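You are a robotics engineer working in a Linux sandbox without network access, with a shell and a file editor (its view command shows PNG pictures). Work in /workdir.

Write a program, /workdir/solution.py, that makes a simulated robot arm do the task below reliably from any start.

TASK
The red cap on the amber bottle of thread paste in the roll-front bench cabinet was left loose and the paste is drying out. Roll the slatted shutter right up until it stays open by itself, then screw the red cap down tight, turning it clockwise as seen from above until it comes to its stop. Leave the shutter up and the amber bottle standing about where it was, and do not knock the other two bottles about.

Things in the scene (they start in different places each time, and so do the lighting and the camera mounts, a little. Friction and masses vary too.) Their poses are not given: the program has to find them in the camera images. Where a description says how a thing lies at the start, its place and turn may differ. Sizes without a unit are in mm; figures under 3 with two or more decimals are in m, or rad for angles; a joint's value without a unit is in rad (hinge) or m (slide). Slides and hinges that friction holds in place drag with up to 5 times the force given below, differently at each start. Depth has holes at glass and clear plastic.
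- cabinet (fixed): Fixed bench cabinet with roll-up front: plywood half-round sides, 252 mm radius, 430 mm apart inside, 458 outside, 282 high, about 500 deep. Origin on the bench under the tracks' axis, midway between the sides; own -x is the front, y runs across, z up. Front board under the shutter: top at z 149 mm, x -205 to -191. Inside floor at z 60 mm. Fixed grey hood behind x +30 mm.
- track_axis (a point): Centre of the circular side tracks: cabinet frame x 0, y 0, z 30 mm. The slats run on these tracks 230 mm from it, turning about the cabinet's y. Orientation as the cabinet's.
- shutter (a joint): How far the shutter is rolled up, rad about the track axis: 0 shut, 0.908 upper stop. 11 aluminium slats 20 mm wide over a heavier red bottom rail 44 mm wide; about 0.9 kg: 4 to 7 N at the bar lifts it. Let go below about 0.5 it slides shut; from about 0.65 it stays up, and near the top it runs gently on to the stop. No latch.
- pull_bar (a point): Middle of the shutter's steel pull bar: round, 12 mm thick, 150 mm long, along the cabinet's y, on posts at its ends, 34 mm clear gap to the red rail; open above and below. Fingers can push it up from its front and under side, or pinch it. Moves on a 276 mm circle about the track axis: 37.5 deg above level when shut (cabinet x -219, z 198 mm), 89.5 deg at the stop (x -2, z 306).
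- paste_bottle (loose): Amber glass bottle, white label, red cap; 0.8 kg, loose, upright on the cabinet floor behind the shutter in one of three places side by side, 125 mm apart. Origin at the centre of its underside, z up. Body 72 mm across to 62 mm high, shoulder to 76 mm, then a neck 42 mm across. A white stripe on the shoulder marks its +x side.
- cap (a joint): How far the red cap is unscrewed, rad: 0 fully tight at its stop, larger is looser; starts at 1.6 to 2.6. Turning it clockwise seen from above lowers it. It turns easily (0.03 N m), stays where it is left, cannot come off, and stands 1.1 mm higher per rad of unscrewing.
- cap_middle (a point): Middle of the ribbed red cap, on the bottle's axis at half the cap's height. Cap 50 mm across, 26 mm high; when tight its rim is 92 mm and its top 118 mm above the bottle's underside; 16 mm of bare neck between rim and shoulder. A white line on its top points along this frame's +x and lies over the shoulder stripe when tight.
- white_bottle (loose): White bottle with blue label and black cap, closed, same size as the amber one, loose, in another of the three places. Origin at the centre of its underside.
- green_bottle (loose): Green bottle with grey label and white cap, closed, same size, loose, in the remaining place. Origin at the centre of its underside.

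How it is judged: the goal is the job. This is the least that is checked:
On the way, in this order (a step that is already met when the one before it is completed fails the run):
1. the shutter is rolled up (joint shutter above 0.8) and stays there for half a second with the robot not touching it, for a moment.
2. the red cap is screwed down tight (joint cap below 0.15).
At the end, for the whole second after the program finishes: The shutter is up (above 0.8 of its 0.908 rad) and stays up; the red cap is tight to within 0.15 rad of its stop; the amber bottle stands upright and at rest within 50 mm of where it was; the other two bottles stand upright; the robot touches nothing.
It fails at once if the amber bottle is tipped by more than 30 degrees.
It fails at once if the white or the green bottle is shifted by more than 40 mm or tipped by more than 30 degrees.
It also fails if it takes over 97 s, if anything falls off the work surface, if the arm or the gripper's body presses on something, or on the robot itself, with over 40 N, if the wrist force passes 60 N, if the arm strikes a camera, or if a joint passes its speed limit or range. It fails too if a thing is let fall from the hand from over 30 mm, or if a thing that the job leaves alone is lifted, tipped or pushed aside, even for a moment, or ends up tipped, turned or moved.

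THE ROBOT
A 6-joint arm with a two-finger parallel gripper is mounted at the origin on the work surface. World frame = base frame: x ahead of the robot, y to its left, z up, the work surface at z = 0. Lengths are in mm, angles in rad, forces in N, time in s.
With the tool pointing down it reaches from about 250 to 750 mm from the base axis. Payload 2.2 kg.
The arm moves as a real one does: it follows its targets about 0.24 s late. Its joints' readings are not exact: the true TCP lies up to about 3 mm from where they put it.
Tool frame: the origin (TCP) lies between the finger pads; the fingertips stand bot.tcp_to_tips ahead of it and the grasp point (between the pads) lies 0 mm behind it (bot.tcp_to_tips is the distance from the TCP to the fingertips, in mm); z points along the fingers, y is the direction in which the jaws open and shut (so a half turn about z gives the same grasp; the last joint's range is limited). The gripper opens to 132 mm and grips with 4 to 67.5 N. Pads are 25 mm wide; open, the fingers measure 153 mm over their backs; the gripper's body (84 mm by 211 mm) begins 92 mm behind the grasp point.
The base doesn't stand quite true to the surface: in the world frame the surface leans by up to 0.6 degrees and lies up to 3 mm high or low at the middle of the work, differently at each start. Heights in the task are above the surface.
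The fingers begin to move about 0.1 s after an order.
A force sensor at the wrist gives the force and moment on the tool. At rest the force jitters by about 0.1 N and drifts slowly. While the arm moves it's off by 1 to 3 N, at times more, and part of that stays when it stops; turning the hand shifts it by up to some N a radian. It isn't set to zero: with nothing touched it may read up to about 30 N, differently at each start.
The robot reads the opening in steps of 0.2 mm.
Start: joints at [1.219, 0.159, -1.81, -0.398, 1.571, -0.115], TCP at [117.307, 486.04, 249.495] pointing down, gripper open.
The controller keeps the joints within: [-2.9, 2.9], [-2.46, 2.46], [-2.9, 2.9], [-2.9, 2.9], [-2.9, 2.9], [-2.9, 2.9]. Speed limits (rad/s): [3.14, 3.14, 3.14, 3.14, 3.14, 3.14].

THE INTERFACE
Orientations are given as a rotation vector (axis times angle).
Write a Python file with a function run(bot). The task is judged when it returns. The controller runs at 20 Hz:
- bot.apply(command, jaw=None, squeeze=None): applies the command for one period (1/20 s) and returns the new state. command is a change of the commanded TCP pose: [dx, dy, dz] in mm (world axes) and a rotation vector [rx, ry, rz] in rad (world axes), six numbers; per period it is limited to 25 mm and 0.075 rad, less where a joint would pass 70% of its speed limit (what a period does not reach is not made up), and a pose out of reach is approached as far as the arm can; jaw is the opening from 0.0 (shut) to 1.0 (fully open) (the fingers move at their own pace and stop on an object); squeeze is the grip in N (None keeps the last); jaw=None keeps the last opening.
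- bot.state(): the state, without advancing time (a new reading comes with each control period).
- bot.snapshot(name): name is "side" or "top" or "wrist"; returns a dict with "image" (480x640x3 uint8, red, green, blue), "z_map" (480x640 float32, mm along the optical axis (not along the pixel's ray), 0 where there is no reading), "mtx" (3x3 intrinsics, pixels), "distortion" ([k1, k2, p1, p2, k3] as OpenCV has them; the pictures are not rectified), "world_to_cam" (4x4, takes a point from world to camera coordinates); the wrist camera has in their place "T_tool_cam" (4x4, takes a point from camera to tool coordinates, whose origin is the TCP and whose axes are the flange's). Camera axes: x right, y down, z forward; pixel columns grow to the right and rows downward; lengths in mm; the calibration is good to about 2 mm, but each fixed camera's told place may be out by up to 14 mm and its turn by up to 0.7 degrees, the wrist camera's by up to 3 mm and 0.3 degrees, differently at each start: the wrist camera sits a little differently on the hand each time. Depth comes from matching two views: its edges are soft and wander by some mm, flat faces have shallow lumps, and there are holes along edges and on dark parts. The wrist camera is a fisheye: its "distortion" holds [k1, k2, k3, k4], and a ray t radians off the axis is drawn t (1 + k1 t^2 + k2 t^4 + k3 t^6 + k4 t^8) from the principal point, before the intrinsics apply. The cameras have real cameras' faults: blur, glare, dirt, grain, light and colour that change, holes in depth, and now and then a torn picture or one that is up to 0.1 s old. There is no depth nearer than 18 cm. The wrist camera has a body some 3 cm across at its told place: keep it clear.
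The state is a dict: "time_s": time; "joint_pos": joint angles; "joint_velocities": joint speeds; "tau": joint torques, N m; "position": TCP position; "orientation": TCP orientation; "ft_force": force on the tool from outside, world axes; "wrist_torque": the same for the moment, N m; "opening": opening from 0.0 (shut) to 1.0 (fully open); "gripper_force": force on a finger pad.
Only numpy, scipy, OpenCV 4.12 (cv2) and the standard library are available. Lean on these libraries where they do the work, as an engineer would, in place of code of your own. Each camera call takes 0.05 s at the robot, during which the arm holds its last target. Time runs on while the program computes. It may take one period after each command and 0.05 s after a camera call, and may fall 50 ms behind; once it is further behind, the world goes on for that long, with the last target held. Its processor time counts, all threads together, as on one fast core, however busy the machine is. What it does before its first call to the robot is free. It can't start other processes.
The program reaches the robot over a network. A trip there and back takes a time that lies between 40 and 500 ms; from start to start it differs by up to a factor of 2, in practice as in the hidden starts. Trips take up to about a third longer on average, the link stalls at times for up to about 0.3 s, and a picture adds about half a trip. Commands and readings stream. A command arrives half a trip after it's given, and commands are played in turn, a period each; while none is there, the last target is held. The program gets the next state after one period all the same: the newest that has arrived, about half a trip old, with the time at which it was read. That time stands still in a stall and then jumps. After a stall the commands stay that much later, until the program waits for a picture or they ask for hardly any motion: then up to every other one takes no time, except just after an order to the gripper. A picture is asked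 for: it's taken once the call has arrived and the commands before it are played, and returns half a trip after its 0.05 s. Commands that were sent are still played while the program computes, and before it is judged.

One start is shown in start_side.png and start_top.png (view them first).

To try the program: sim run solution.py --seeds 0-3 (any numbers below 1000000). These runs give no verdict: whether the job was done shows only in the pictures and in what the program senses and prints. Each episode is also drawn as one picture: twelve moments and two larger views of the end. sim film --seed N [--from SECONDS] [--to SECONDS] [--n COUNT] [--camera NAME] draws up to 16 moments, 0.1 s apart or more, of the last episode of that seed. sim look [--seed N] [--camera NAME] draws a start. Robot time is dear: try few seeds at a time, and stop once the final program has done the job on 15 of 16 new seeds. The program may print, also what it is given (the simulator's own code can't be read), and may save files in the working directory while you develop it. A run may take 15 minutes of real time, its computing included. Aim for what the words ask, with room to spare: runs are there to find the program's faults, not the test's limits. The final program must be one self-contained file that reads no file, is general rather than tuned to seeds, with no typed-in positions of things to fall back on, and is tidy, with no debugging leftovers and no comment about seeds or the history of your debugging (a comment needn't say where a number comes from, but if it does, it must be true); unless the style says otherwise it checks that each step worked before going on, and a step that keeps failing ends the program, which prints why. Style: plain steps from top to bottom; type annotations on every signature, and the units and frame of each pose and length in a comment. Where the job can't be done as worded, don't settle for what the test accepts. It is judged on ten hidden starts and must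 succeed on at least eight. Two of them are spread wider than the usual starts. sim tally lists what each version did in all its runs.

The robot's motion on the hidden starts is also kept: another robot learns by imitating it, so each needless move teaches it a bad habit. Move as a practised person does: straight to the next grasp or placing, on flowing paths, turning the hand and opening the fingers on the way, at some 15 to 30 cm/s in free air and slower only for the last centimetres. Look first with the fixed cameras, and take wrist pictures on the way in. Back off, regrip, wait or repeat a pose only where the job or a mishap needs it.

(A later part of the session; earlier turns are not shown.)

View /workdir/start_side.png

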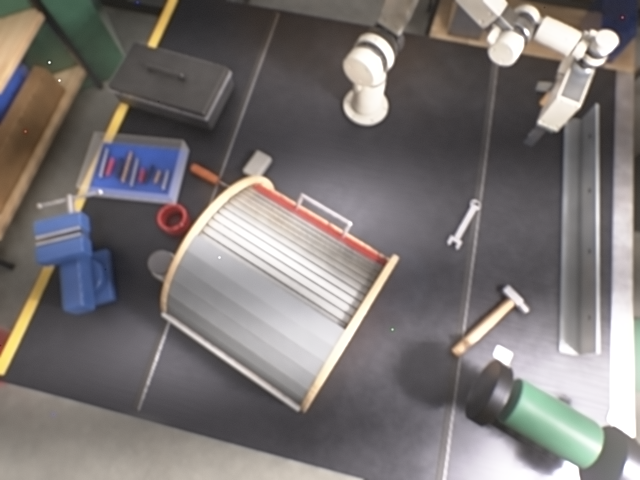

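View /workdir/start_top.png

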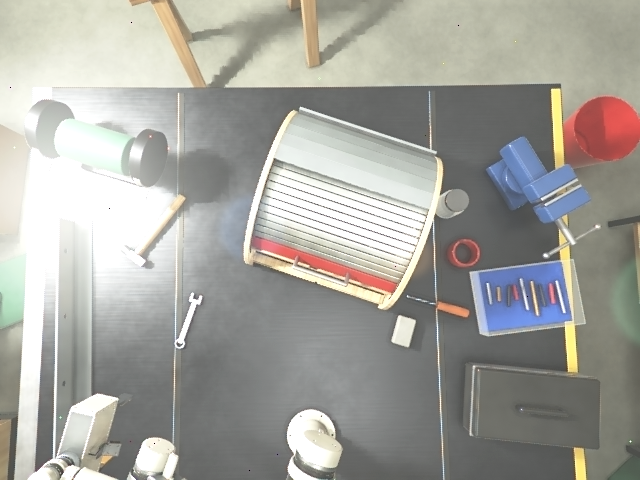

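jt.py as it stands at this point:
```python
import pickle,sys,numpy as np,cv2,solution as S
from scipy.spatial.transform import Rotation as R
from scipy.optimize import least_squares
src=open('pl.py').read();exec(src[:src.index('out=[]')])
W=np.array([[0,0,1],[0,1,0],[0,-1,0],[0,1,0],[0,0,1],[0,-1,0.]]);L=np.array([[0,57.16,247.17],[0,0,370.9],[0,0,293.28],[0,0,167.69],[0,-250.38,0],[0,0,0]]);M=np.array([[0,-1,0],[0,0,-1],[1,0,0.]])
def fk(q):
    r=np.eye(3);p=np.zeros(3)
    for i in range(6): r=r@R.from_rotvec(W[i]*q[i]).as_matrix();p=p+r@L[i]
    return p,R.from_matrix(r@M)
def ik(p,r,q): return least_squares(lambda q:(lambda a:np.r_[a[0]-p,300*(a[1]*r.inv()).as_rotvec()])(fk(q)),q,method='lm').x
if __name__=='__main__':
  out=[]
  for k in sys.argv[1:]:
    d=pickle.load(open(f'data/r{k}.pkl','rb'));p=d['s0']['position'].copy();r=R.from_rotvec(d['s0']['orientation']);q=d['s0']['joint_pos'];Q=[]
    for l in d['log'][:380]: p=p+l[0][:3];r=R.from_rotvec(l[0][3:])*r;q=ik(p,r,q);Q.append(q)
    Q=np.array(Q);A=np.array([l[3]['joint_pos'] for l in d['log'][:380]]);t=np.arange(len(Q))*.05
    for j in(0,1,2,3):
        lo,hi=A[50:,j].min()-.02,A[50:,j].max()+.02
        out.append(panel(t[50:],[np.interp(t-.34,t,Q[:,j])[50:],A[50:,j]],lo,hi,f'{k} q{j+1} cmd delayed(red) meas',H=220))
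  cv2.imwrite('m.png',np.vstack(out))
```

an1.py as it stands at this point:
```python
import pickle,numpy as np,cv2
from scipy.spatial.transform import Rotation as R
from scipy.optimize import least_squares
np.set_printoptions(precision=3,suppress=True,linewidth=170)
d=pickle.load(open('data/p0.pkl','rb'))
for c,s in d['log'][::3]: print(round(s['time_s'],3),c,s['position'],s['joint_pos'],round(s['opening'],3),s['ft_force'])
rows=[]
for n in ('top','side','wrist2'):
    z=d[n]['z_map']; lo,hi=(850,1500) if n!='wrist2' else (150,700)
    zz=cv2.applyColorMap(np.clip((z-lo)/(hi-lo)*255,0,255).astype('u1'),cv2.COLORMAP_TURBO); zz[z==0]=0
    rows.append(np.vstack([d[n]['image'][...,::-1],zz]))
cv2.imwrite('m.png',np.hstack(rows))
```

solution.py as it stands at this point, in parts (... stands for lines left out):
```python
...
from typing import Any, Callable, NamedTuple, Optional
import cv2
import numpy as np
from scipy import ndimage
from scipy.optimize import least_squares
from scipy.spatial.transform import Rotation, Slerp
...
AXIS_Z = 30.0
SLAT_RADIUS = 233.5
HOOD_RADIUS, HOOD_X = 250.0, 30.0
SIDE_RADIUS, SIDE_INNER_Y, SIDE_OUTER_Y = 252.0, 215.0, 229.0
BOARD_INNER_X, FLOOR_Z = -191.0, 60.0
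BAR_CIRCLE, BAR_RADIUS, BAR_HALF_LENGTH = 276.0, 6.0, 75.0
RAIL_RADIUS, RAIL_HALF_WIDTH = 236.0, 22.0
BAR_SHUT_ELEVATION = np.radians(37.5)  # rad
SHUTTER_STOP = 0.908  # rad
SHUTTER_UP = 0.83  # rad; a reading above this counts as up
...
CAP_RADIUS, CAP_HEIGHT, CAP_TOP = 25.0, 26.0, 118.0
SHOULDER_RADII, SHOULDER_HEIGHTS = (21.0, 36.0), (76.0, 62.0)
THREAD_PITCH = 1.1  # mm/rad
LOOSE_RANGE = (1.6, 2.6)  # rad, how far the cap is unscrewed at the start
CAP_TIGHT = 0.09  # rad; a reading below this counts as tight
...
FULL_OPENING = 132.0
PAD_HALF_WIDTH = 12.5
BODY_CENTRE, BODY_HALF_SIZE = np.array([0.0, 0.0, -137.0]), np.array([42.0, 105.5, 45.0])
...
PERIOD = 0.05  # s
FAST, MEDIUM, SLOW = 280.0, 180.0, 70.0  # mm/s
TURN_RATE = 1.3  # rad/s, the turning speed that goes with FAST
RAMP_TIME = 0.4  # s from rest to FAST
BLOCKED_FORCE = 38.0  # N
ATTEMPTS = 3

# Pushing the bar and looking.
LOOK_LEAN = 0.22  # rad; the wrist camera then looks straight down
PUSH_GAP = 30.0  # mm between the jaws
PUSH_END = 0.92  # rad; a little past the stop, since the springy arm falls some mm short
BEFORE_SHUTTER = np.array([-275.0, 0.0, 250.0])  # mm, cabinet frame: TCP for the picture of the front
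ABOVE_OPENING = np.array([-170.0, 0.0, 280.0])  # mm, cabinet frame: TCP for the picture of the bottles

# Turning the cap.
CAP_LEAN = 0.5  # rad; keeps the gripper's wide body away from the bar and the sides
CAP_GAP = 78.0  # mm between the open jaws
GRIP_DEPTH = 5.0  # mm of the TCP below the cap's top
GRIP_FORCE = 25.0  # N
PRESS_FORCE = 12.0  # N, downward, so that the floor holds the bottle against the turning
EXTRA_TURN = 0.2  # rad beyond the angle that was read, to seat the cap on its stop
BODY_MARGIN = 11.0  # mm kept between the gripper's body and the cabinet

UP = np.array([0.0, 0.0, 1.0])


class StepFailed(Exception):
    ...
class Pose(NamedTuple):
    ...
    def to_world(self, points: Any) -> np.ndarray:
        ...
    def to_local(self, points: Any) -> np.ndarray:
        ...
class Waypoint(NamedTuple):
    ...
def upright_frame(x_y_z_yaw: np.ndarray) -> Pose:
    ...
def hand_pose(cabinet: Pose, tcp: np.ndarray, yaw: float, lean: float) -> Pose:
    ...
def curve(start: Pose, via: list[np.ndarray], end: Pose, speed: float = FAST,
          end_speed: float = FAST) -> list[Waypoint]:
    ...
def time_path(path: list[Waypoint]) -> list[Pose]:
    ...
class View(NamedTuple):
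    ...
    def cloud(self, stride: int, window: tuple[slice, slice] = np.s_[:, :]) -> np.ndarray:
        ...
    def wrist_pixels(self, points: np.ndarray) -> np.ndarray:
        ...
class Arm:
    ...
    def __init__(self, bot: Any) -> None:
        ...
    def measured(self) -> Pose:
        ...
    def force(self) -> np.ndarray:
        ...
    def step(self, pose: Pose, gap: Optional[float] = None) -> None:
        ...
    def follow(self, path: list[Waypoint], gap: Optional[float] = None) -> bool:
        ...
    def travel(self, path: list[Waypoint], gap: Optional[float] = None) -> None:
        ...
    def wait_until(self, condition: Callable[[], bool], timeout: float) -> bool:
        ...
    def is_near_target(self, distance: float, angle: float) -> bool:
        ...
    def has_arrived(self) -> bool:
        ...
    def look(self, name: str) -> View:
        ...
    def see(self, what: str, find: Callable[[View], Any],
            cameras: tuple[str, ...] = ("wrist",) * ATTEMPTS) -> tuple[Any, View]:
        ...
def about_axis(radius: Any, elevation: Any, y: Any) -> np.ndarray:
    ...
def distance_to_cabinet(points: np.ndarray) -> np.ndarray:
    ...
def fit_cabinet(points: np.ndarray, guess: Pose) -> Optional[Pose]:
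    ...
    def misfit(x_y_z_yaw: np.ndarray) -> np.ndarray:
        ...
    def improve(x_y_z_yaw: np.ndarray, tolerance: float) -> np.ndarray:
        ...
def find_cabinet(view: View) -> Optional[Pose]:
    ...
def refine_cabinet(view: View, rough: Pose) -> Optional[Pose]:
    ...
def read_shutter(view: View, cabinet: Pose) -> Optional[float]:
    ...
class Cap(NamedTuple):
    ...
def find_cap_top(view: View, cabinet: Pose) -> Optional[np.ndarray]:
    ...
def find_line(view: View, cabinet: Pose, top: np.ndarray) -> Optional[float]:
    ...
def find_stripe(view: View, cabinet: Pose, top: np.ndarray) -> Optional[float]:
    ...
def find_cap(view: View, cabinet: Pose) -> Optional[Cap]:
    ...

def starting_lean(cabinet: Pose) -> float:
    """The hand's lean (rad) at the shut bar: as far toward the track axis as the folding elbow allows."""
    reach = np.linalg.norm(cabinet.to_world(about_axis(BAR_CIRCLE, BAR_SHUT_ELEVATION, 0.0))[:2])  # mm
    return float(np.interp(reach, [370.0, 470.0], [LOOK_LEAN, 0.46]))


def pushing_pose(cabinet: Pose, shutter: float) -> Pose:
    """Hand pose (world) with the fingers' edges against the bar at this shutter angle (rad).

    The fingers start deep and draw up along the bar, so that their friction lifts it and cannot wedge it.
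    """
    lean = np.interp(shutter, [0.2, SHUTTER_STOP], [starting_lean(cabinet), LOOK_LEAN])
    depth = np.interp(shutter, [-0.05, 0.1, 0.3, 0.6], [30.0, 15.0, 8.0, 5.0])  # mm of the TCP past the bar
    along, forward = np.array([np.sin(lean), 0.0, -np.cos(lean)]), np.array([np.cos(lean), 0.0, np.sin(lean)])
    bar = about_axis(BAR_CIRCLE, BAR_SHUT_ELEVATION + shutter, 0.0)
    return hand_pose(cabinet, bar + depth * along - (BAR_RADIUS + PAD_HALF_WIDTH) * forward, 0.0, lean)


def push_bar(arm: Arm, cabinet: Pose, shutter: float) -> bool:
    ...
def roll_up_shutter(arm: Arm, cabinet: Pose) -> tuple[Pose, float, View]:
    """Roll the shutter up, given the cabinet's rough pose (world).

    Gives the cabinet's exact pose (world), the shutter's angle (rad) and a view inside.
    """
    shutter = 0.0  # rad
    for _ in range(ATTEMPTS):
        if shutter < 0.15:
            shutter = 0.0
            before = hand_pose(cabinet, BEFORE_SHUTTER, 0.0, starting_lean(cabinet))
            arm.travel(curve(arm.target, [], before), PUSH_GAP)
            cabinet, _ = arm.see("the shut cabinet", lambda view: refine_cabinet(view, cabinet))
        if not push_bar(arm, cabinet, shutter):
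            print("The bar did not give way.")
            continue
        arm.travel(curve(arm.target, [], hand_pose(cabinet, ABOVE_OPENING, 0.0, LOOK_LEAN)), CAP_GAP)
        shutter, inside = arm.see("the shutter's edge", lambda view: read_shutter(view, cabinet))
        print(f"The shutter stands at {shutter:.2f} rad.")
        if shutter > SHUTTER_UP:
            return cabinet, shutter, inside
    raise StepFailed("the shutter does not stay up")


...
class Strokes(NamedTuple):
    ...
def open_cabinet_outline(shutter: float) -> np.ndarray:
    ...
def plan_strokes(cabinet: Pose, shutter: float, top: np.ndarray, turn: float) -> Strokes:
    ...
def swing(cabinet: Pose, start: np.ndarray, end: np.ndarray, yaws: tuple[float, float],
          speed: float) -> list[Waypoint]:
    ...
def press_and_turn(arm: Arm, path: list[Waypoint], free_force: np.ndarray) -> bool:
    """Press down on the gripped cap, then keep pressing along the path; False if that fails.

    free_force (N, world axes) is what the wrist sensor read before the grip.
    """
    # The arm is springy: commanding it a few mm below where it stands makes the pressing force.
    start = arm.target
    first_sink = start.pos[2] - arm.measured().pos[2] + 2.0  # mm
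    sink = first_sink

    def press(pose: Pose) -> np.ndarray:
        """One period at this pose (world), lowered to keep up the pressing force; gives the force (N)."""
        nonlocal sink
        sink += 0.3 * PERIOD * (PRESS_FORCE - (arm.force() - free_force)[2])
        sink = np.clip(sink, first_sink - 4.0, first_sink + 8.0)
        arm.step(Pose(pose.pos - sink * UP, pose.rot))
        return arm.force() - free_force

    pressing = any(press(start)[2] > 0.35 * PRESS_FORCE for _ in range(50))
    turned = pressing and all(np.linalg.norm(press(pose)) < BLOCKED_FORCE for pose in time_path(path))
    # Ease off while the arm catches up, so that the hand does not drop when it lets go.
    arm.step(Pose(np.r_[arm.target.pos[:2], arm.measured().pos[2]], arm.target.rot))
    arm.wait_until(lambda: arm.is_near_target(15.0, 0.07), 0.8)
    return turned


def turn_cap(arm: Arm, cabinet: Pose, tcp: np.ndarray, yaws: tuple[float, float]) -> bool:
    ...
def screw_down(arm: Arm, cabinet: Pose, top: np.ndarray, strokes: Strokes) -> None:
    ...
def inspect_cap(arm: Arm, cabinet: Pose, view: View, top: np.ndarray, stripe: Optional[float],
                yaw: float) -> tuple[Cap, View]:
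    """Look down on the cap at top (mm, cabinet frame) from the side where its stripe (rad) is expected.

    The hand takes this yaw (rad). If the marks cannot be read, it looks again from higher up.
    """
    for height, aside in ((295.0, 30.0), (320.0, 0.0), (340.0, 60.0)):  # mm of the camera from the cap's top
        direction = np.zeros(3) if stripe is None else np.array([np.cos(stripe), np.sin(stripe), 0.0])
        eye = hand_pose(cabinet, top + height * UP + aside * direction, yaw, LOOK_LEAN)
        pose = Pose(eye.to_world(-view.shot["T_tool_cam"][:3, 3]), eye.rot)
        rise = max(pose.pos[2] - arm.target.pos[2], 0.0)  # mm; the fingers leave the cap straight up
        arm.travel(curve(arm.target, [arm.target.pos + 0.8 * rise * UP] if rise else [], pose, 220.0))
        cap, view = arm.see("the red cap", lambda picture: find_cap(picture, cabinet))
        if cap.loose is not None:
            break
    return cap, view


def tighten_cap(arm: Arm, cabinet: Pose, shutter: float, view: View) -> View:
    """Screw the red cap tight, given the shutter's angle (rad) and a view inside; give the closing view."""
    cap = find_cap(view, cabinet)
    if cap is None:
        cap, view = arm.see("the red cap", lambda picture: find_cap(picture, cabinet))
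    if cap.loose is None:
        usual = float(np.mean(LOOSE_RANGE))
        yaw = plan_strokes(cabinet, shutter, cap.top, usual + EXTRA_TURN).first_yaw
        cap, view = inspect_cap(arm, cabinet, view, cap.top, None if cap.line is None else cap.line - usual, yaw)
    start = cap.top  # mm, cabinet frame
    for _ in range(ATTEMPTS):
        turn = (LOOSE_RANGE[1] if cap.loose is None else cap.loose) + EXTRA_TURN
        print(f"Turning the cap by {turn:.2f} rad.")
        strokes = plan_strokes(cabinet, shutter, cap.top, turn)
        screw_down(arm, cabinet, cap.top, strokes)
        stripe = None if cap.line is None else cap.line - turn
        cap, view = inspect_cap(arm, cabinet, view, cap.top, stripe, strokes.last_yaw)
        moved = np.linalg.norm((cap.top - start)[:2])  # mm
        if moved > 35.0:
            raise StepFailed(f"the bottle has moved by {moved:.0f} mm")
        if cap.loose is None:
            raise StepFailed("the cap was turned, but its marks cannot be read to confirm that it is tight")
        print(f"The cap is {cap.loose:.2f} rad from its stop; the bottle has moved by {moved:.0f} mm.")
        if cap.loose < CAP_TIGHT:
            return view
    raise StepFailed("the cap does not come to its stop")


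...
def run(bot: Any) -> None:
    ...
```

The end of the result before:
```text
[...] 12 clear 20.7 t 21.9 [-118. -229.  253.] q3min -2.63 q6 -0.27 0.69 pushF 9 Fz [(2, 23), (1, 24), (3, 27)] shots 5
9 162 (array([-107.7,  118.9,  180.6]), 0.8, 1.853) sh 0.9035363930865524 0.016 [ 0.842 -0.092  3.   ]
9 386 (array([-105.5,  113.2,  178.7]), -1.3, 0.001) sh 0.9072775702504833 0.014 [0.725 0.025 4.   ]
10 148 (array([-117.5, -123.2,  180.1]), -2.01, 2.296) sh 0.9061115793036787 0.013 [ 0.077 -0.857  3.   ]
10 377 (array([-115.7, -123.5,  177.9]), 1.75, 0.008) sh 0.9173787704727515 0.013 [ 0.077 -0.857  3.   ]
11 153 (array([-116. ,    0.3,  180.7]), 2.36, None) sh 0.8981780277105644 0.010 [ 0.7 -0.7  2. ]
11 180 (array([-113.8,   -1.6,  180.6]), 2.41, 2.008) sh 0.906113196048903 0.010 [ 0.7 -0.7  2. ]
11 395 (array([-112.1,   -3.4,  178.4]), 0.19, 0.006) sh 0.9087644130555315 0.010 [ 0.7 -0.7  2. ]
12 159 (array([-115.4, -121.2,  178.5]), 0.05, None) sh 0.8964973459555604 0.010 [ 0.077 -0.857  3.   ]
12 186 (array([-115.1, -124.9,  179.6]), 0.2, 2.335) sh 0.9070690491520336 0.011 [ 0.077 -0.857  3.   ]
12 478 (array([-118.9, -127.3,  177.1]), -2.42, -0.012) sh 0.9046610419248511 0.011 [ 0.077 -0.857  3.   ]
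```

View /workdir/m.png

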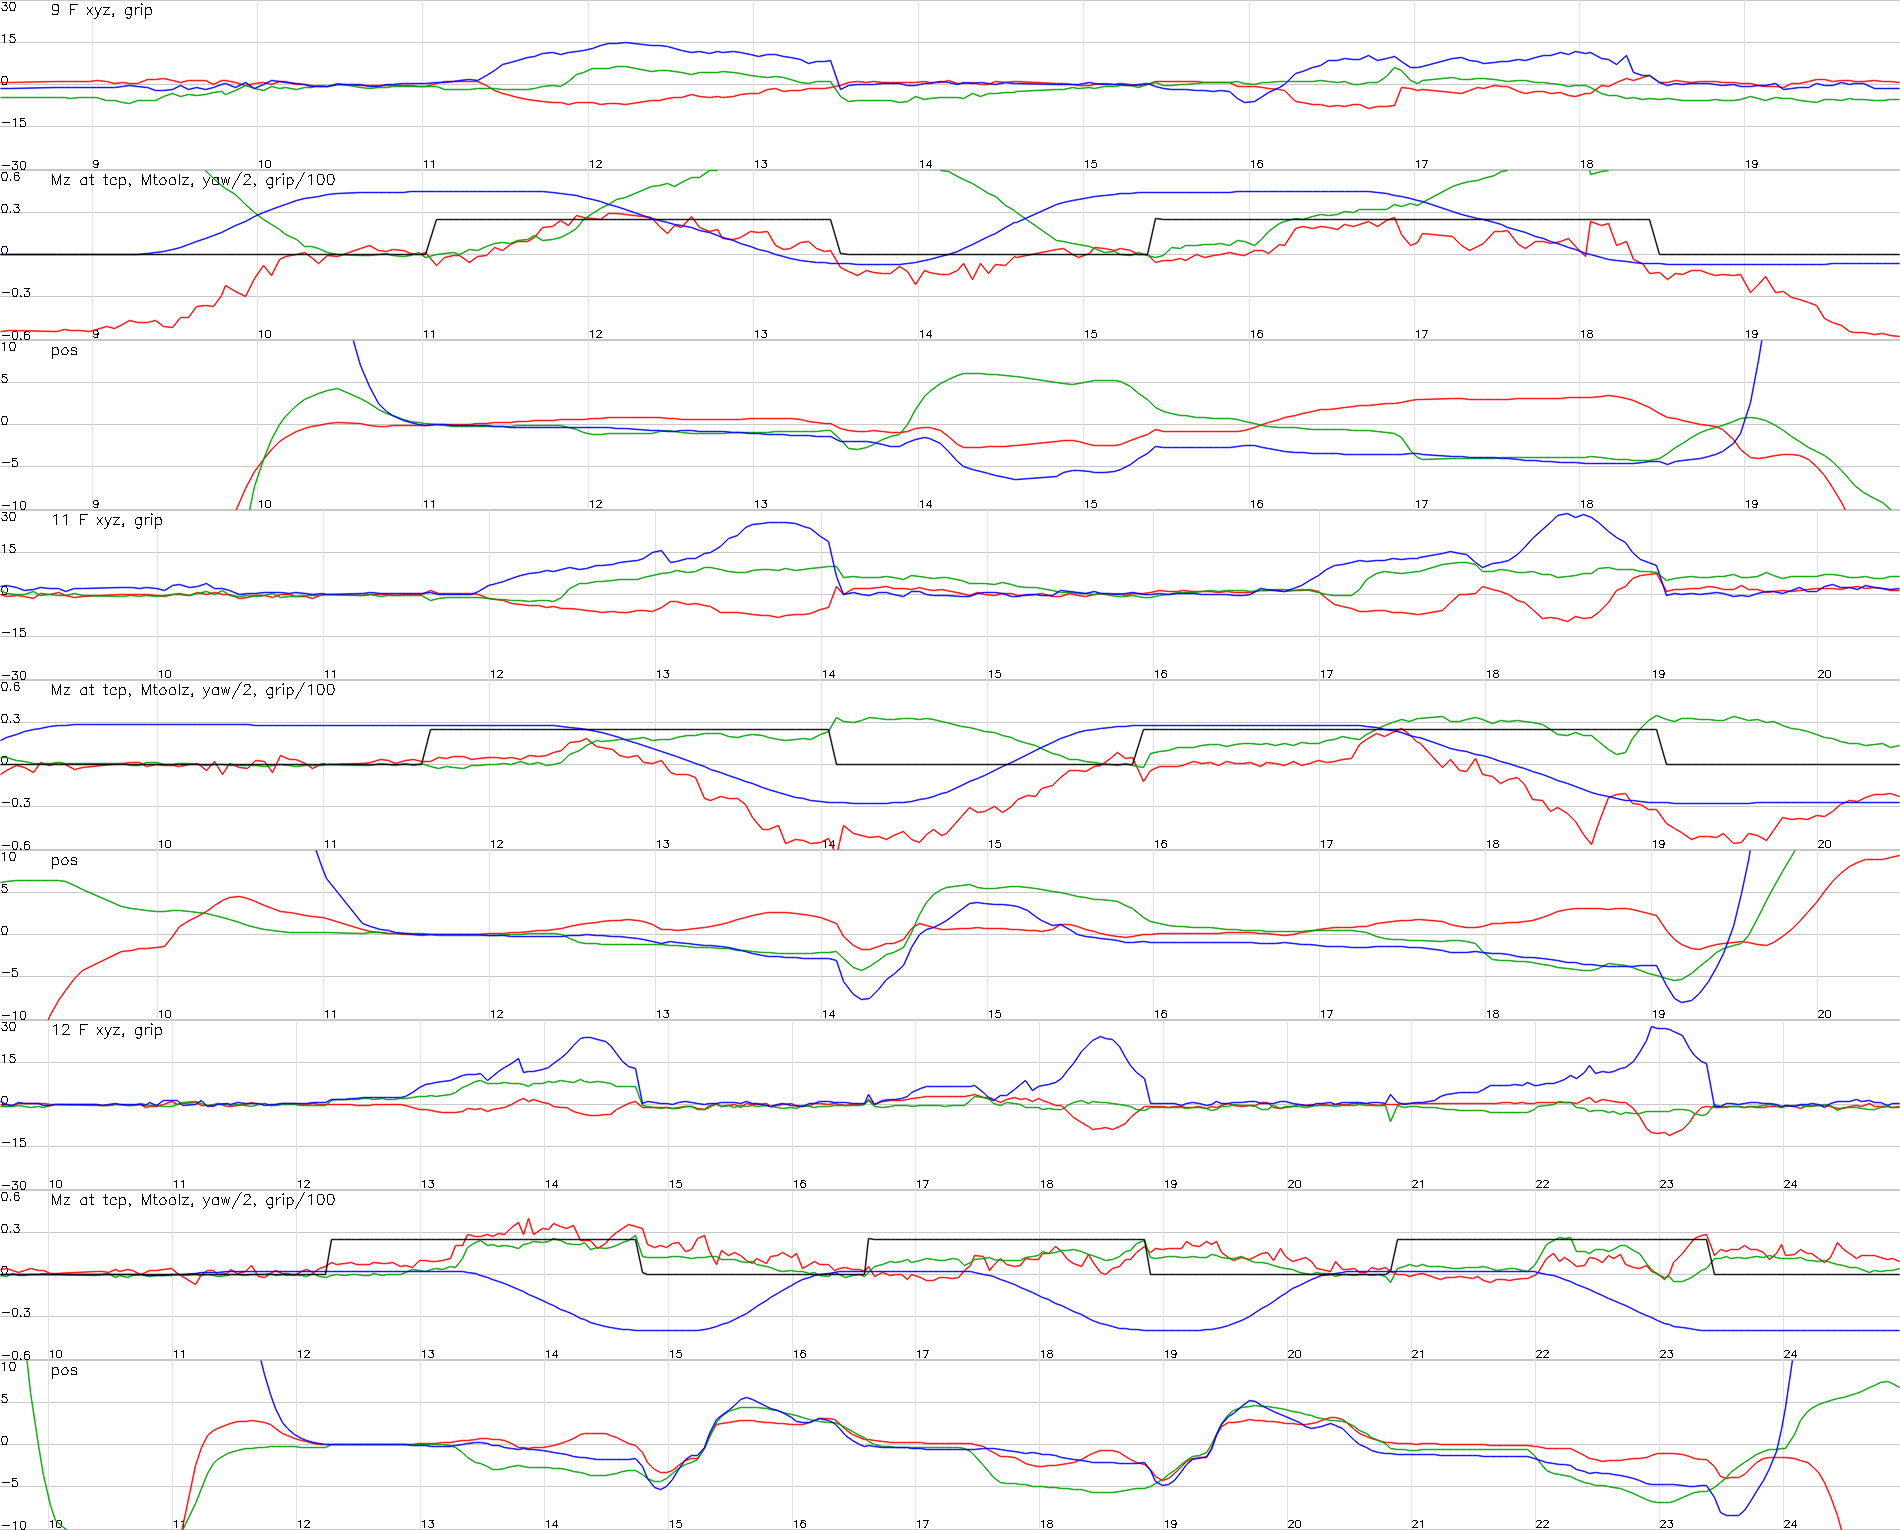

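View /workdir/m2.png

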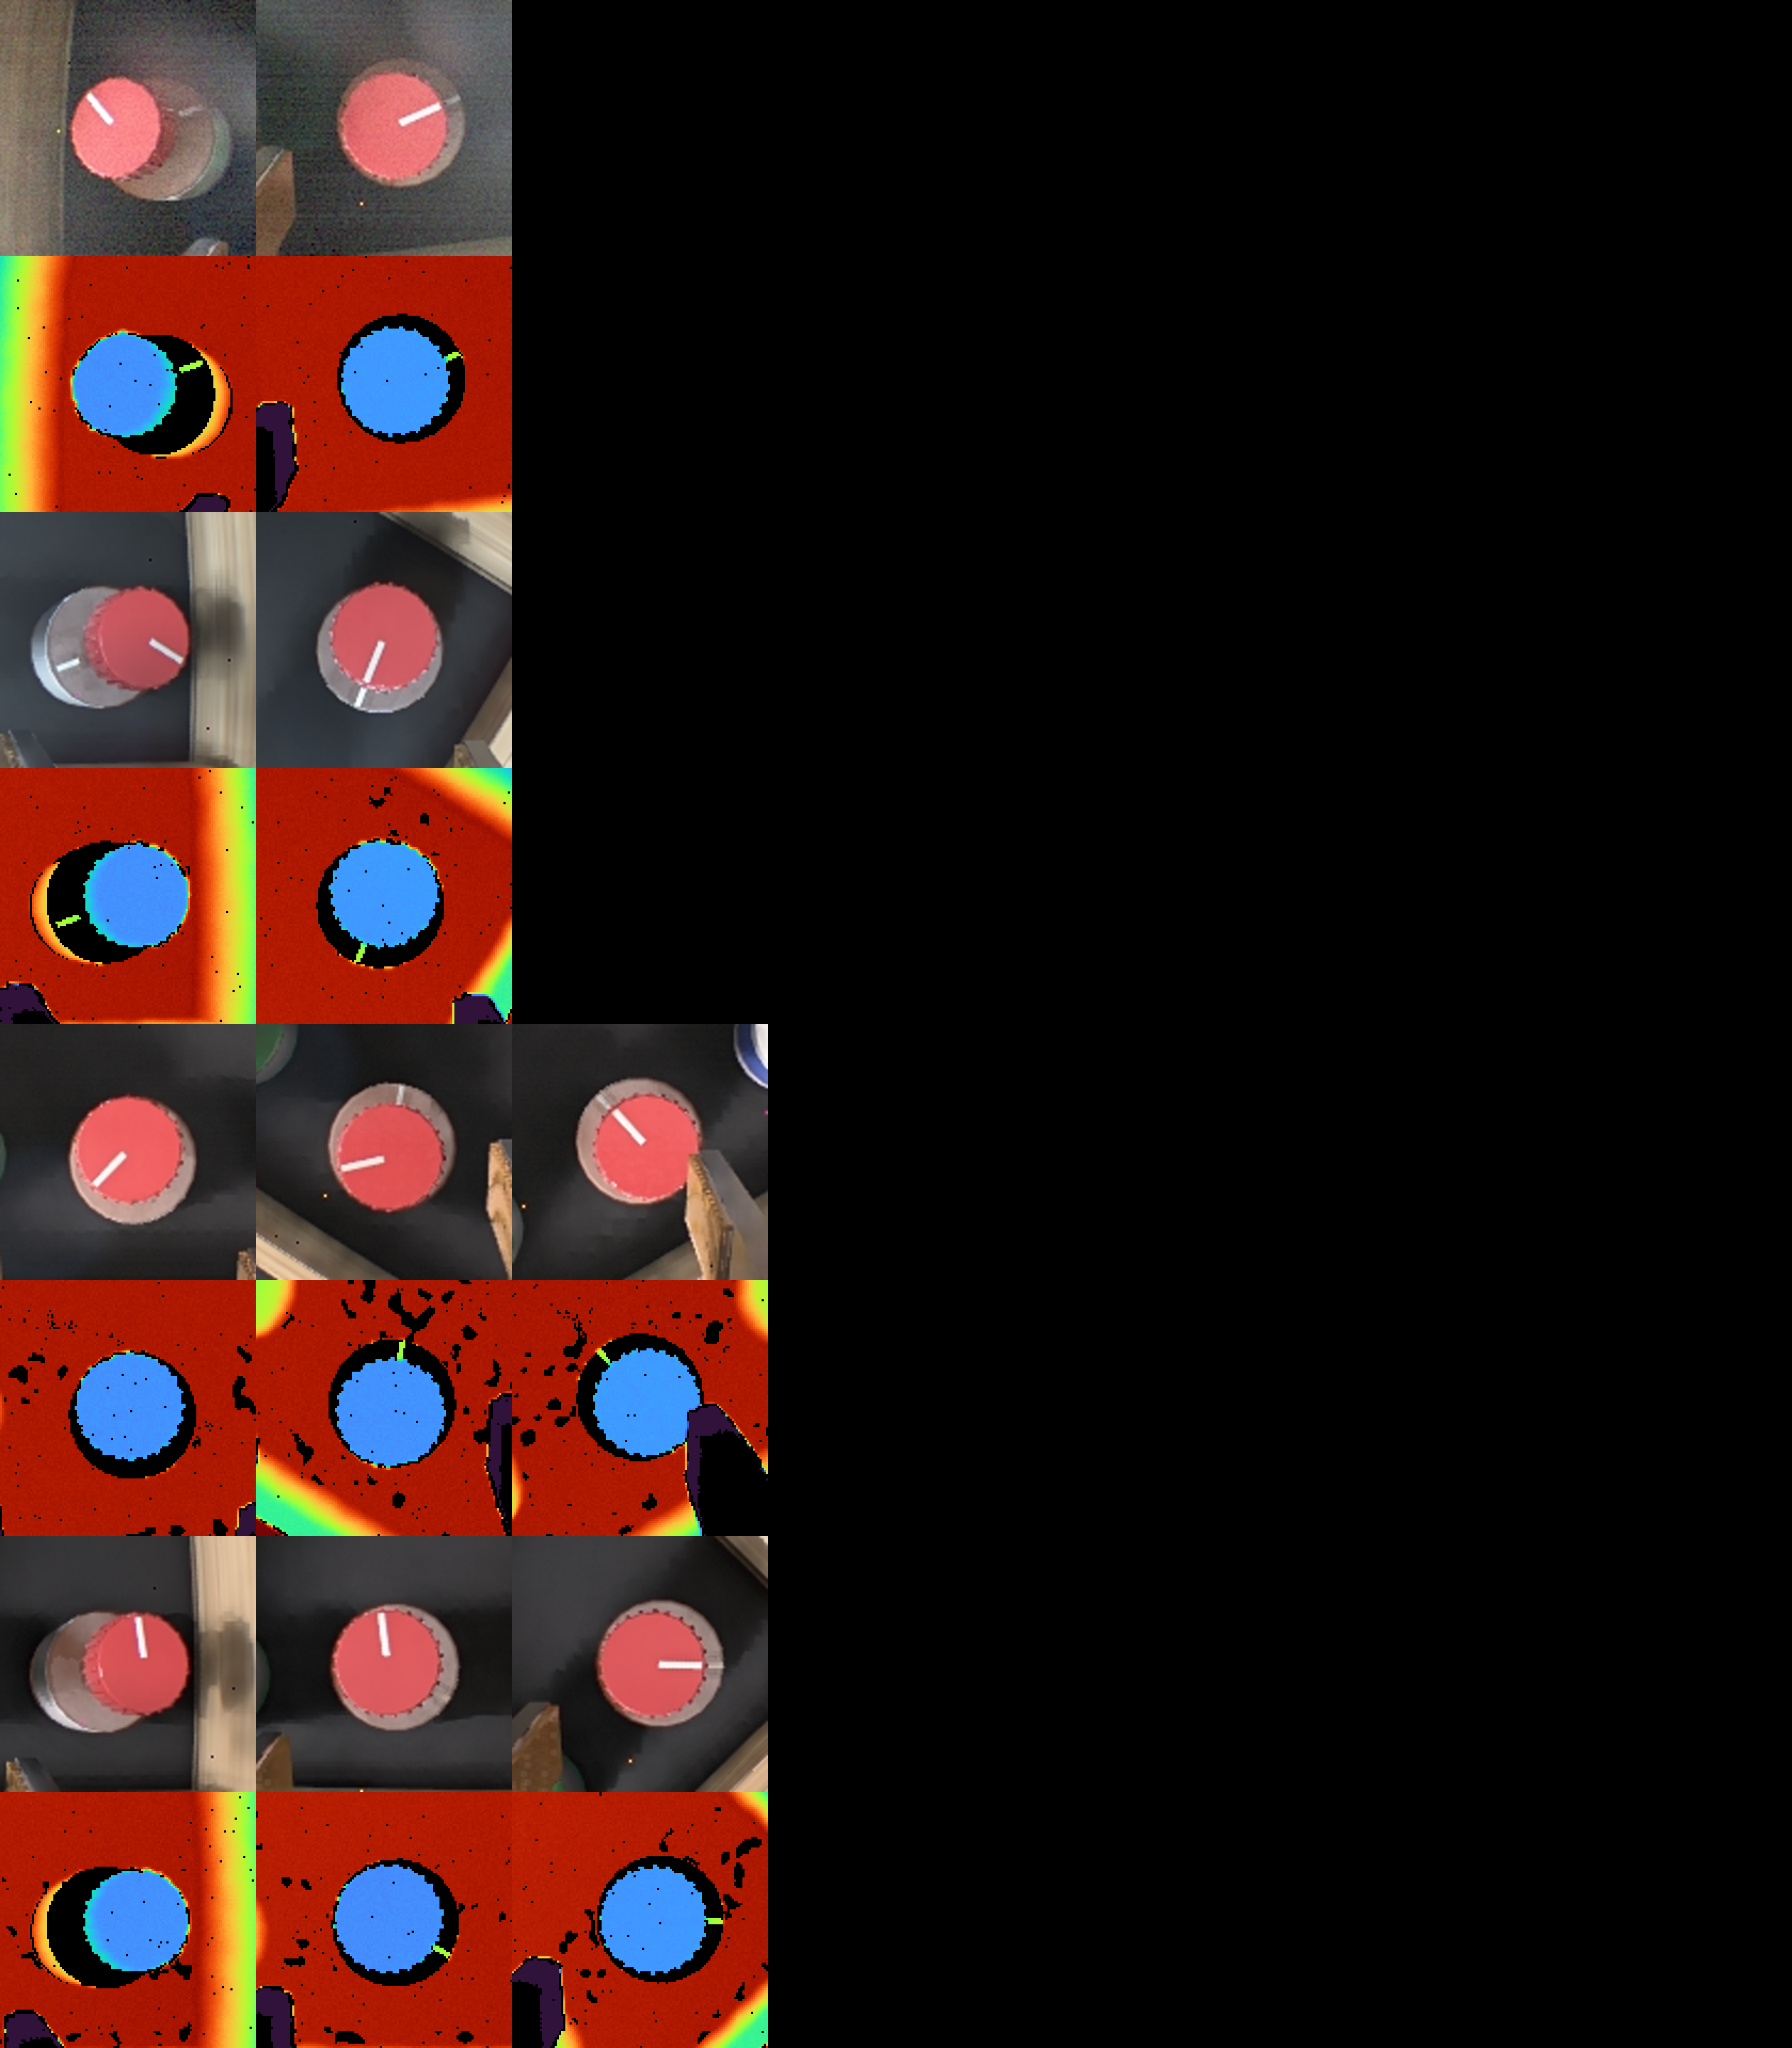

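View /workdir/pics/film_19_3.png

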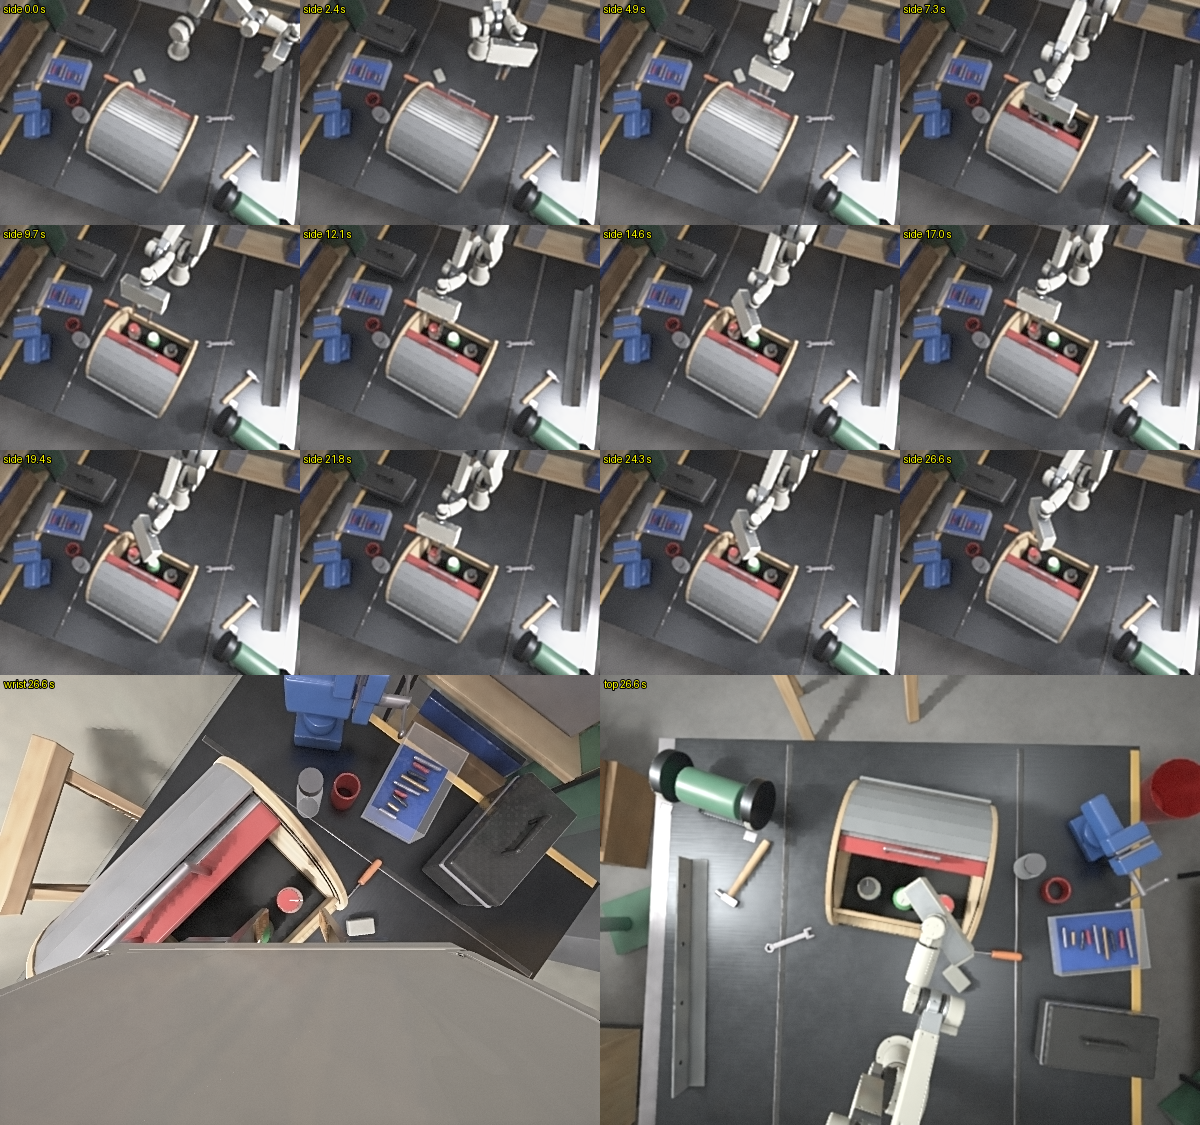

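```bash
cd /workdir; python3 - <<'E'
s=open('solution.py').read()
def rep(a,b):
    global s
    assert s.count(a)>=1,a
    s=s.replace(a,b)
def between(a,b,new):
    global s
    i=s.index(a);j=s.index(b,i);s=s[:i]+new+s[j:]
rep("LOOK_LEAN = 0.22  # rad; the wrist camera then looks straight down","LOOK_LEAN = 0.12  # rad; keeps the fingers out of the wrist camera's view straight down")
rep("[LOOK_LEAN, 0.46]","[0.22, 0.46]")
rep("[-170.0, 0.0, 280.0]","[-165.0, 0.0, 280.0]")
rep("PRESS_FORCE = 12.0","PRESS_FORCE = 11.0")
rep("arm.measured().pos[2] + 2.0","arm.measured().pos[2] + 3.0")
rep('''            before = hand_pose(cabinet, BEFORE_SHUTTER, 0.0, starting_lean(cabinet))
            arm.travel(curve(arm.target, [], before), PUSH_GAP)''','''            go_before_shutter(arm, cabinet)''')
rep('''def pushing_pose''','''def go_before_shutter(arm: Arm, cabinet: Pose) -> None:
    """Bring the hand in front of the shut shutter, on a path that bows away from the robot's base."""
    goal = hand_pose(cabinet, BEFORE_SHUTTER, 0.0, starting_lean(cabinet))
    via = (arm.target.pos + goal.pos) / 2  # mm, world
    via[:2] *= max(1.0, 2 * np.linalg.norm(goal.pos[:2]) / np.linalg.norm(via[:2]) - 1.0)
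    arm.travel(curve(arm.target, [via], goal), PUSH_GAP)


def pushing_pose''')
between("    for height, aside in","def tighten_cap",'''    direction = np.zeros(3) if stripe is None else np.array([np.cos(stripe), np.sin(stripe), 0.0])
    cap = None
    for height, aside in ((295.0, 30.0), (320.0, 10.0), (340.0, 60.0)):  # mm of the camera from the cap's top
        eye = hand_pose(cabinet, top + height * UP + aside * direction, yaw, LOOK_LEAN)
        pose = Pose(eye.to_world(-view.shot["T_tool_cam"][:3, 3]), eye.rot)
        rise = max(pose.pos[2] - arm.target.pos[2], 0.0)  # mm; the fingers leave the cap straight up
        arm.travel(curve(arm.target, [arm.target.pos + 0.8 * rise * UP] if rise > 40.0 else [], pose, 220.0))
        view = arm.look("wrist")
        cap = find_cap(view, cabinet) or cap
        if cap is not None and cap.loose is not None:
            break
    if cap is None:
        raise StepFailed("could not make out the red cap")
    return cap, view


''')
rep('''        cap, view = arm.see("the red cap", lambda picture: find_cap(picture, cabinet))
    if cap.loose''','''        cap, view = inspect_cap(arm, cabinet, view, np.array([BOARD_INNER_X / 2, 0.0, FLOOR_Z + CAP_TOP]), None, 0.0)
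    if cap.loose''')
open('solution.py','w').write(s)
E
cat > off.py <<'E'
import numpy as np,pickle,solution as S,sys,io,contextlib
from scipy.spatial.transform import Rotation as R
from jt import fk,W,L
from multiprocessing import Pool
d=pickle.load(open('data/p0.pkl','rb'));s0=d['s0']
def ik(p,r,q):
    for _ in range(4):
        m=np.eye(3);o=np.zeros(3);A=[];O=[]
        for i in range(6): A.append(m@W[i]);O.append(o);m=m@R.from_rotvec(W[i]*q[i]).as_matrix();o=o+m@L[i]
        a=fk(q);J=np.array([np.r_[np.cross(A[i],a[0]-O[i]),A[i]] for i in range(6)]).T
        q=q+np.linalg.solve(J,np.r_[p-a[0],(r*a[1].inv()).as_rotvec()])
    return q
class B:
    def __init__(s): s.p=s0['position'].copy();s.r=R.from_rotvec(s0['orientation']);s.Q=[s0['joint_pos']];s.P=[];s.o=1;s.mx=0
    def state(s): g=s.o<.35 and len(s.P)>s.n;return dict(position=s.p,orientation=s.r.as_rotvec(),ft_force=np.array([0,0,11.*g]),joint_velocities=np.zeros(6),opening=50/132 if g else s.o,gripper_force=25*g)
    n=1e9
    def apply(s,c,jaw=None,squeeze=None):
        s.p=s.p+c[:3];s.r=R.from_rotvec(c[3:])*s.r;s.Q.append(ik(s.p,s.r,s.Q[-1]));s.P.append(S.Pose(s.p,s.r));s.mx=max(s.mx,np.linalg.norm(c[:3])/25,np.linalg.norm(c[3:])/.075)
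        if jaw is not None:s.o=jaw
        return s.state()
    def snapshot(s,n): return d[n]
def one(k):
    g=np.random.default_rng(k);r=g.uniform(580,740);b=g.uniform(-.3,.35);yaw=b+g.uniform(-.65,.45)
    c=S.upright_frame(np.r_[r*np.cos(b),r*np.sin(b),0,yaw]);top=np.r_[g.uniform(-122,-98),g.choice([-125,0,125])+g.uniform(-10,10),180];bot=B();line=g.uniform(-3,3);lo=g.uniform(1.6,2.6)
    seq=[S.Cap(top,line,None)]*(k%2)+[S.Cap(top,line,lo),S.Cap(top,line,0.)]
    def fc(v,c): bot.n=min(bot.n,len(bot.P));return seq.pop(0)
    S.find_cabinet=lambda v:c;S.refine_cabinet=lambda v,r:c;S.read_shutter=lambda v,c:.9;S.find_cap=fc
    o=io.StringIO()
    with contextlib.redirect_stdout(o): S.run(bot)
    Q=np.array(bot.Q);v=abs(np.diff(Q,axis=0))/.05/3.14;O=c.to_world(S.open_cabinet_outline(.908))
    cl=[np.linalg.norm(np.maximum(abs(p.to_local(O)-S.BODY_CENTRE)-S.BODY_HALF_SIZE,0),axis=1).min() for p in bot.P[bot.n:]]
    return '%d r %.0f b %.2f rel %.2f cap %s spd %.2f j%d @%d/%d step %.2f q3 %.2f q6 %.2f clear %.1f n %d %s'%(k,r,b,yaw-b,top[:2].round(),v.max(),v.max(0).argmax()+1,v.max(1).argmax(),bot.n,bot.mx,Q[:,2].min(),abs(Q[:,5]).max(),min(cl),S.plan_strokes(c,.9,top,lo+.2).count,o.getvalue().splitlines()[-1][:5])
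if __name__=='__main__':
    print('\n'.join(Pool(4).map(one,range(48))))
E
python3 off.py
```

```text
0 r 682 b -0.12 rel -0.60 cap [-122. -117.] spd 0.78 j4 @159/145 step 0.85 q3 -2.37 q6 1.73 clear 10.1 n 2 Done:
1 r 662 b 0.32 rel -0.49 cap [ -99. -127.] spd 0.84 j4 @155/127 step 0.84 q3 -2.45 q6 1.15 clear 10.4 n 3 Done:
2 r 622 b -0.11 rel 0.25 cap [-120.    5.] spd 0.57 j4 @235/142 step 0.81 q3 -2.65 q6 1.58 clear 17.0 n 1 Done:
3 r 594 b -0.15 rel 0.23 cap [-108. -126.] spd 0.61 j4 @285/142 step 0.83 q3 -2.67 q6 0.85 clear 9.9 n 2 Done:
4 r 731 b 0.03 rel 0.42 cap [-120.   -2.] spd 0.55 j4 @247/149 step 0.84 q3 -2.30 q6 1.81 clear 13.6 n 1 Done:
5 r 709 b 0.23 rel -0.08 cap [-115.  123.] spd 0.64 j4 @171/133 step 0.84 q3 -2.55 q6 0.86 clear 14.4 n 2 Done:
6 r 666 b -0.08 rel -0.24 cap [-113.    3.] spd 0.53 j4 @153/140 step 0.85 q3 -2.61 q6 0.83 clear 42.2 n 2 Done:
7 r 680 b 0.28 rel 0.20 cap [-117. -118.] spd 0.69 j4 @159/133 step 0.84 q3 -2.60 q6 0.72 clear 17.3 n 3 Done:
8 r 632 b 0.34 rel -0.30 cap [-103.   -2.] spd 0.54 j4 @138/125 step 0.86 q3 -2.63 q6 0.91 clear 31.4 n 2 Done:
9 r 719 b -0.11 rel 0.01 cap [-103.    8.] spd 0.58 j4 @173/146 step 0.86 q3 -2.53 q6 0.87 clear 19.4 n 2 Done:
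10 r 733 b -0.17 rel 0.26 cap [-118.  118.] spd 0.59 j4 @332/153 step 0.85 q3 -2.41 q6 1.22 clear 17.2 n 3 Done:
11 r 601 b 0.02 rel 0.01 cap [-121.    9.] spd 0.52 j4 @59/135 step 0.75 q3 -2.71 q6 1.30 clear 16.0 n 1 Done:
12 r 620 b 0.32 rel -0.44 cap [-118.   -5.] spd 0.46 j4 @49/125 step 0.83 q3 -2.56 q6 1.62 clear 13.2 n 1 Done:
13 r 718 b 0.26 rel 0.24 cap [-116. -116.] spd 0.68 j4 @167/136 step 0.86 q3 -2.47 q6 0.84 clear 16.4 n 2 Done:
14 r 713 b -0.07 rel 0.12 cap [-101.    1.] spd 0.56 j4 @292/145 step 0.85 q3 -2.53 q6 0.98 clear 21.9 n 2 Done:
15 r 691 b 0.23 rel -0.27 cap [-121.   -7.] spd 0.43 j4 @54/131 step 0.77 q3 -2.53 q6 1.49 clear 9.7 n 1 Done:
16 r 671 b -0.02 rel -0.55 cap [-114. -135.] spd 0.79 j4 @155/140 step 0.85 q3 -2.40 q6 1.33 clear 13.7 n 3 Done:
17 r 715 b -0.20 rel -0.04 cap [-113. -127.] spd 0.70 j4 @180/148 step 0.84 q3 -2.54 q6 0.57 clear 16.0 n 3 Done:
18 r 644 b 0.17 rel -0.34 cap [-120.  126.] spd 0.48 j4 @54/130 step 0.84 q3 -2.59 q6 0.81 clear 9.9 n 2 Done:
19 r 647 b 0.30 rel -0.35 cap [-121.    4.] spd 0.85 j4 @154/126 step 0.87 q3 -2.58 q6 1.06 clear 44.8 n 2 Done:
20 r 625 b -0.00 rel -0.52 cap [-109. -134.] spd 0.83 j4 @151/136 step 0.84 q3 -2.54 q6 1.30 clear 10.6 n 3 Done:
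21 r 705 b 0.09 rel 0.13 cap [-120. -115.] spd 0.70 j4 @169/139 step 0.86 q3 -2.55 q6 0.72 clear 17.7 n 2 Done:
22 r 639 b -0.17 rel -0.55 cap [-106. -115.] spd 0.81 j4 @157/143 step 0.85 q3 -2.45 q6 1.38 clear 10.8 n 3 Done:
23 r 691 b 0.12 rel -0.51 cap [-119. -118.] spd 0.81 j4 @163/136 step 0.85 q3 -2.35 q6 1.43 clear 16.2 n 2 Done:
24 r 633 b -0.04 rel -0.02 cap [-110.    1.] spd 0.60 j4 @259/137 step 0.85 q3 -2.69 q6 0.66 clear 43.6 n 2 Done:
25 r 606 b -0.30 rel -0.41 cap [-113. -131.] spd 0.88 j4 @171/143 step 0.84 q3 -2.60 q6 1.12 clear 14.6 n 3 Done:
26 r 659 b -0.15 rel -0.58 cap [-105.  126.] spd 0.46 j4 @163/144 step 0.83 q3 -2.38 q6 1.03 clear 14.4 n 3 Done:
27 r 692 b -0.10 rel -0.52 cap [-114.    6.] spd 0.80 j4 @171/143 step 0.84 q3 -2.34 q6 1.16 clear 45.2 n 2 Done:
28 r 716 b 0.28 rel 0.19 cap [-121. -128.] spd 0.53 j4 @290/135 step 0.84 q3 -2.50 q6 0.91 clear 7.2 n 2 Done:
29 r 588 b 0.03 rel -0.08 cap [-116.  -10.] spd 0.75 j4 @164/134 step 0.86 q3 -2.71 q6 0.75 clear 43.6 n 2 Done:
30 r 618 b -0.02 rel -0.55 cap [-108. -118.] spd 0.84 j4 @150/136 step 0.86 q3 -2.53 q6 1.42 clear 10.6 n 2 Done:
31 r 725 b -0.26 rel 0.09 cap [-111.   -9.] spd 0.61 j4 @181/153 step 0.84 q3 -2.50 q6 0.82 clear 43.5 n 2 Done:
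32 r 606 b 0.07 rel -0.24 cap [-114.    9.] spd 0.51 j4 @146/132 step 0.84 q3 -2.67 q6 0.97 clear 34.2 n 2 Done:
33 r 651 b 0.07 rel 0.35 cap [-116.   -3.] spd 0.64 j4 @294/140 step 0.84 q3 -2.57 q6 1.31 clear 40.1 n 2 Done:
34 r 581 b 0.27 rel -0.38 cap [-106. -119.] spd 0.88 j4 @141/126 step 0.86 q3 -2.64 q6 1.12 clear 10.3 n 3 Done:
35 r 634 b -0.00 rel 0.38 cap [ -99. -135.] spd 0.61 j4 @173/142 step 0.84 q3 -2.57 q6 0.96 clear 11.1 n 4 Done:
36 r 609 b -0.04 rel 0.33 cap [-112.  125.] spd 0.70 j4 @318/141 step 0.86 q3 -2.62 q6 1.35 clear 13.1 n 3 Done:
37 r 693 b 0.13 rel -0.57 cap [-105. -126.] spd 0.80 j4 @161/136 step 0.84 q3 -2.29 q6 1.40 clear 8.9 n 2 Done:
38 r 658 b -0.14 rel 0.14 cap [-107. -134.] spd 0.62 j4 @159/144 step 0.86 q3 -2.65 q6 0.58 clear 13.3 n 3 Done:
39 r 660 b 0.05 rel -0.50 cap [-115.  131.] spd 0.76 j4 @175/136 step 0.85 q3 -2.45 q6 0.96 clear 11.4 n 2 Done:
40 r 697 b 0.15 rel 0.39 cap [-121.    8.] spd 0.52 j4 @245/142 step 0.84 q3 -2.44 q6 1.86 clear 9.6 n 1 Done:
41 r 733 b 0.20 rel -0.51 cap [-102.   -3.] spd 0.75 j4 @165/135 step 0.85 q3 -2.22 q6 1.24 clear 25.3 n 2 Done:
42 r 704 b -0.01 rel 0.29 cap [-105. -115.] spd 0.59 j4 @319/146 step 0.84 q3 -2.48 q6 0.73 clear 10.8 n 3 Done:
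43 r 684 b -0.27 rel -0.63 cap [-102.   -6.] spd 0.78 j4 @180/151 step 0.86 q3 -2.25 q6 1.30 clear 32.7 n 2 Done:
44 r 600 b -0.13 rel -0.20 cap [-99.   7.] spd 0.54 j4 @152/138 step 0.85 q3 -2.69 q6 0.86 clear 28.0 n 2 Done:
45 r 672 b 0.04 rel 0.19 cap [-103.    6.] spd 0.60 j4 @294/140 step 0.85 q3 -2.62 q6 1.05 clear 25.8 n 2 Done:
46 r 725 b -0.25 rel -0.35 cap [-107. -133.] spd 0.75 j4 @165/150 step 0.84 q3 -2.38 q6 1.01 clear 11.1 n 3 Done:
47 r 699 b 0.19 rel -0.14 cap [-120. -129.] spd 0.78 j4 @162/133 step 0.85 q3 -2.57 q6 0.83 clear 17.7 n 3 Done:
```

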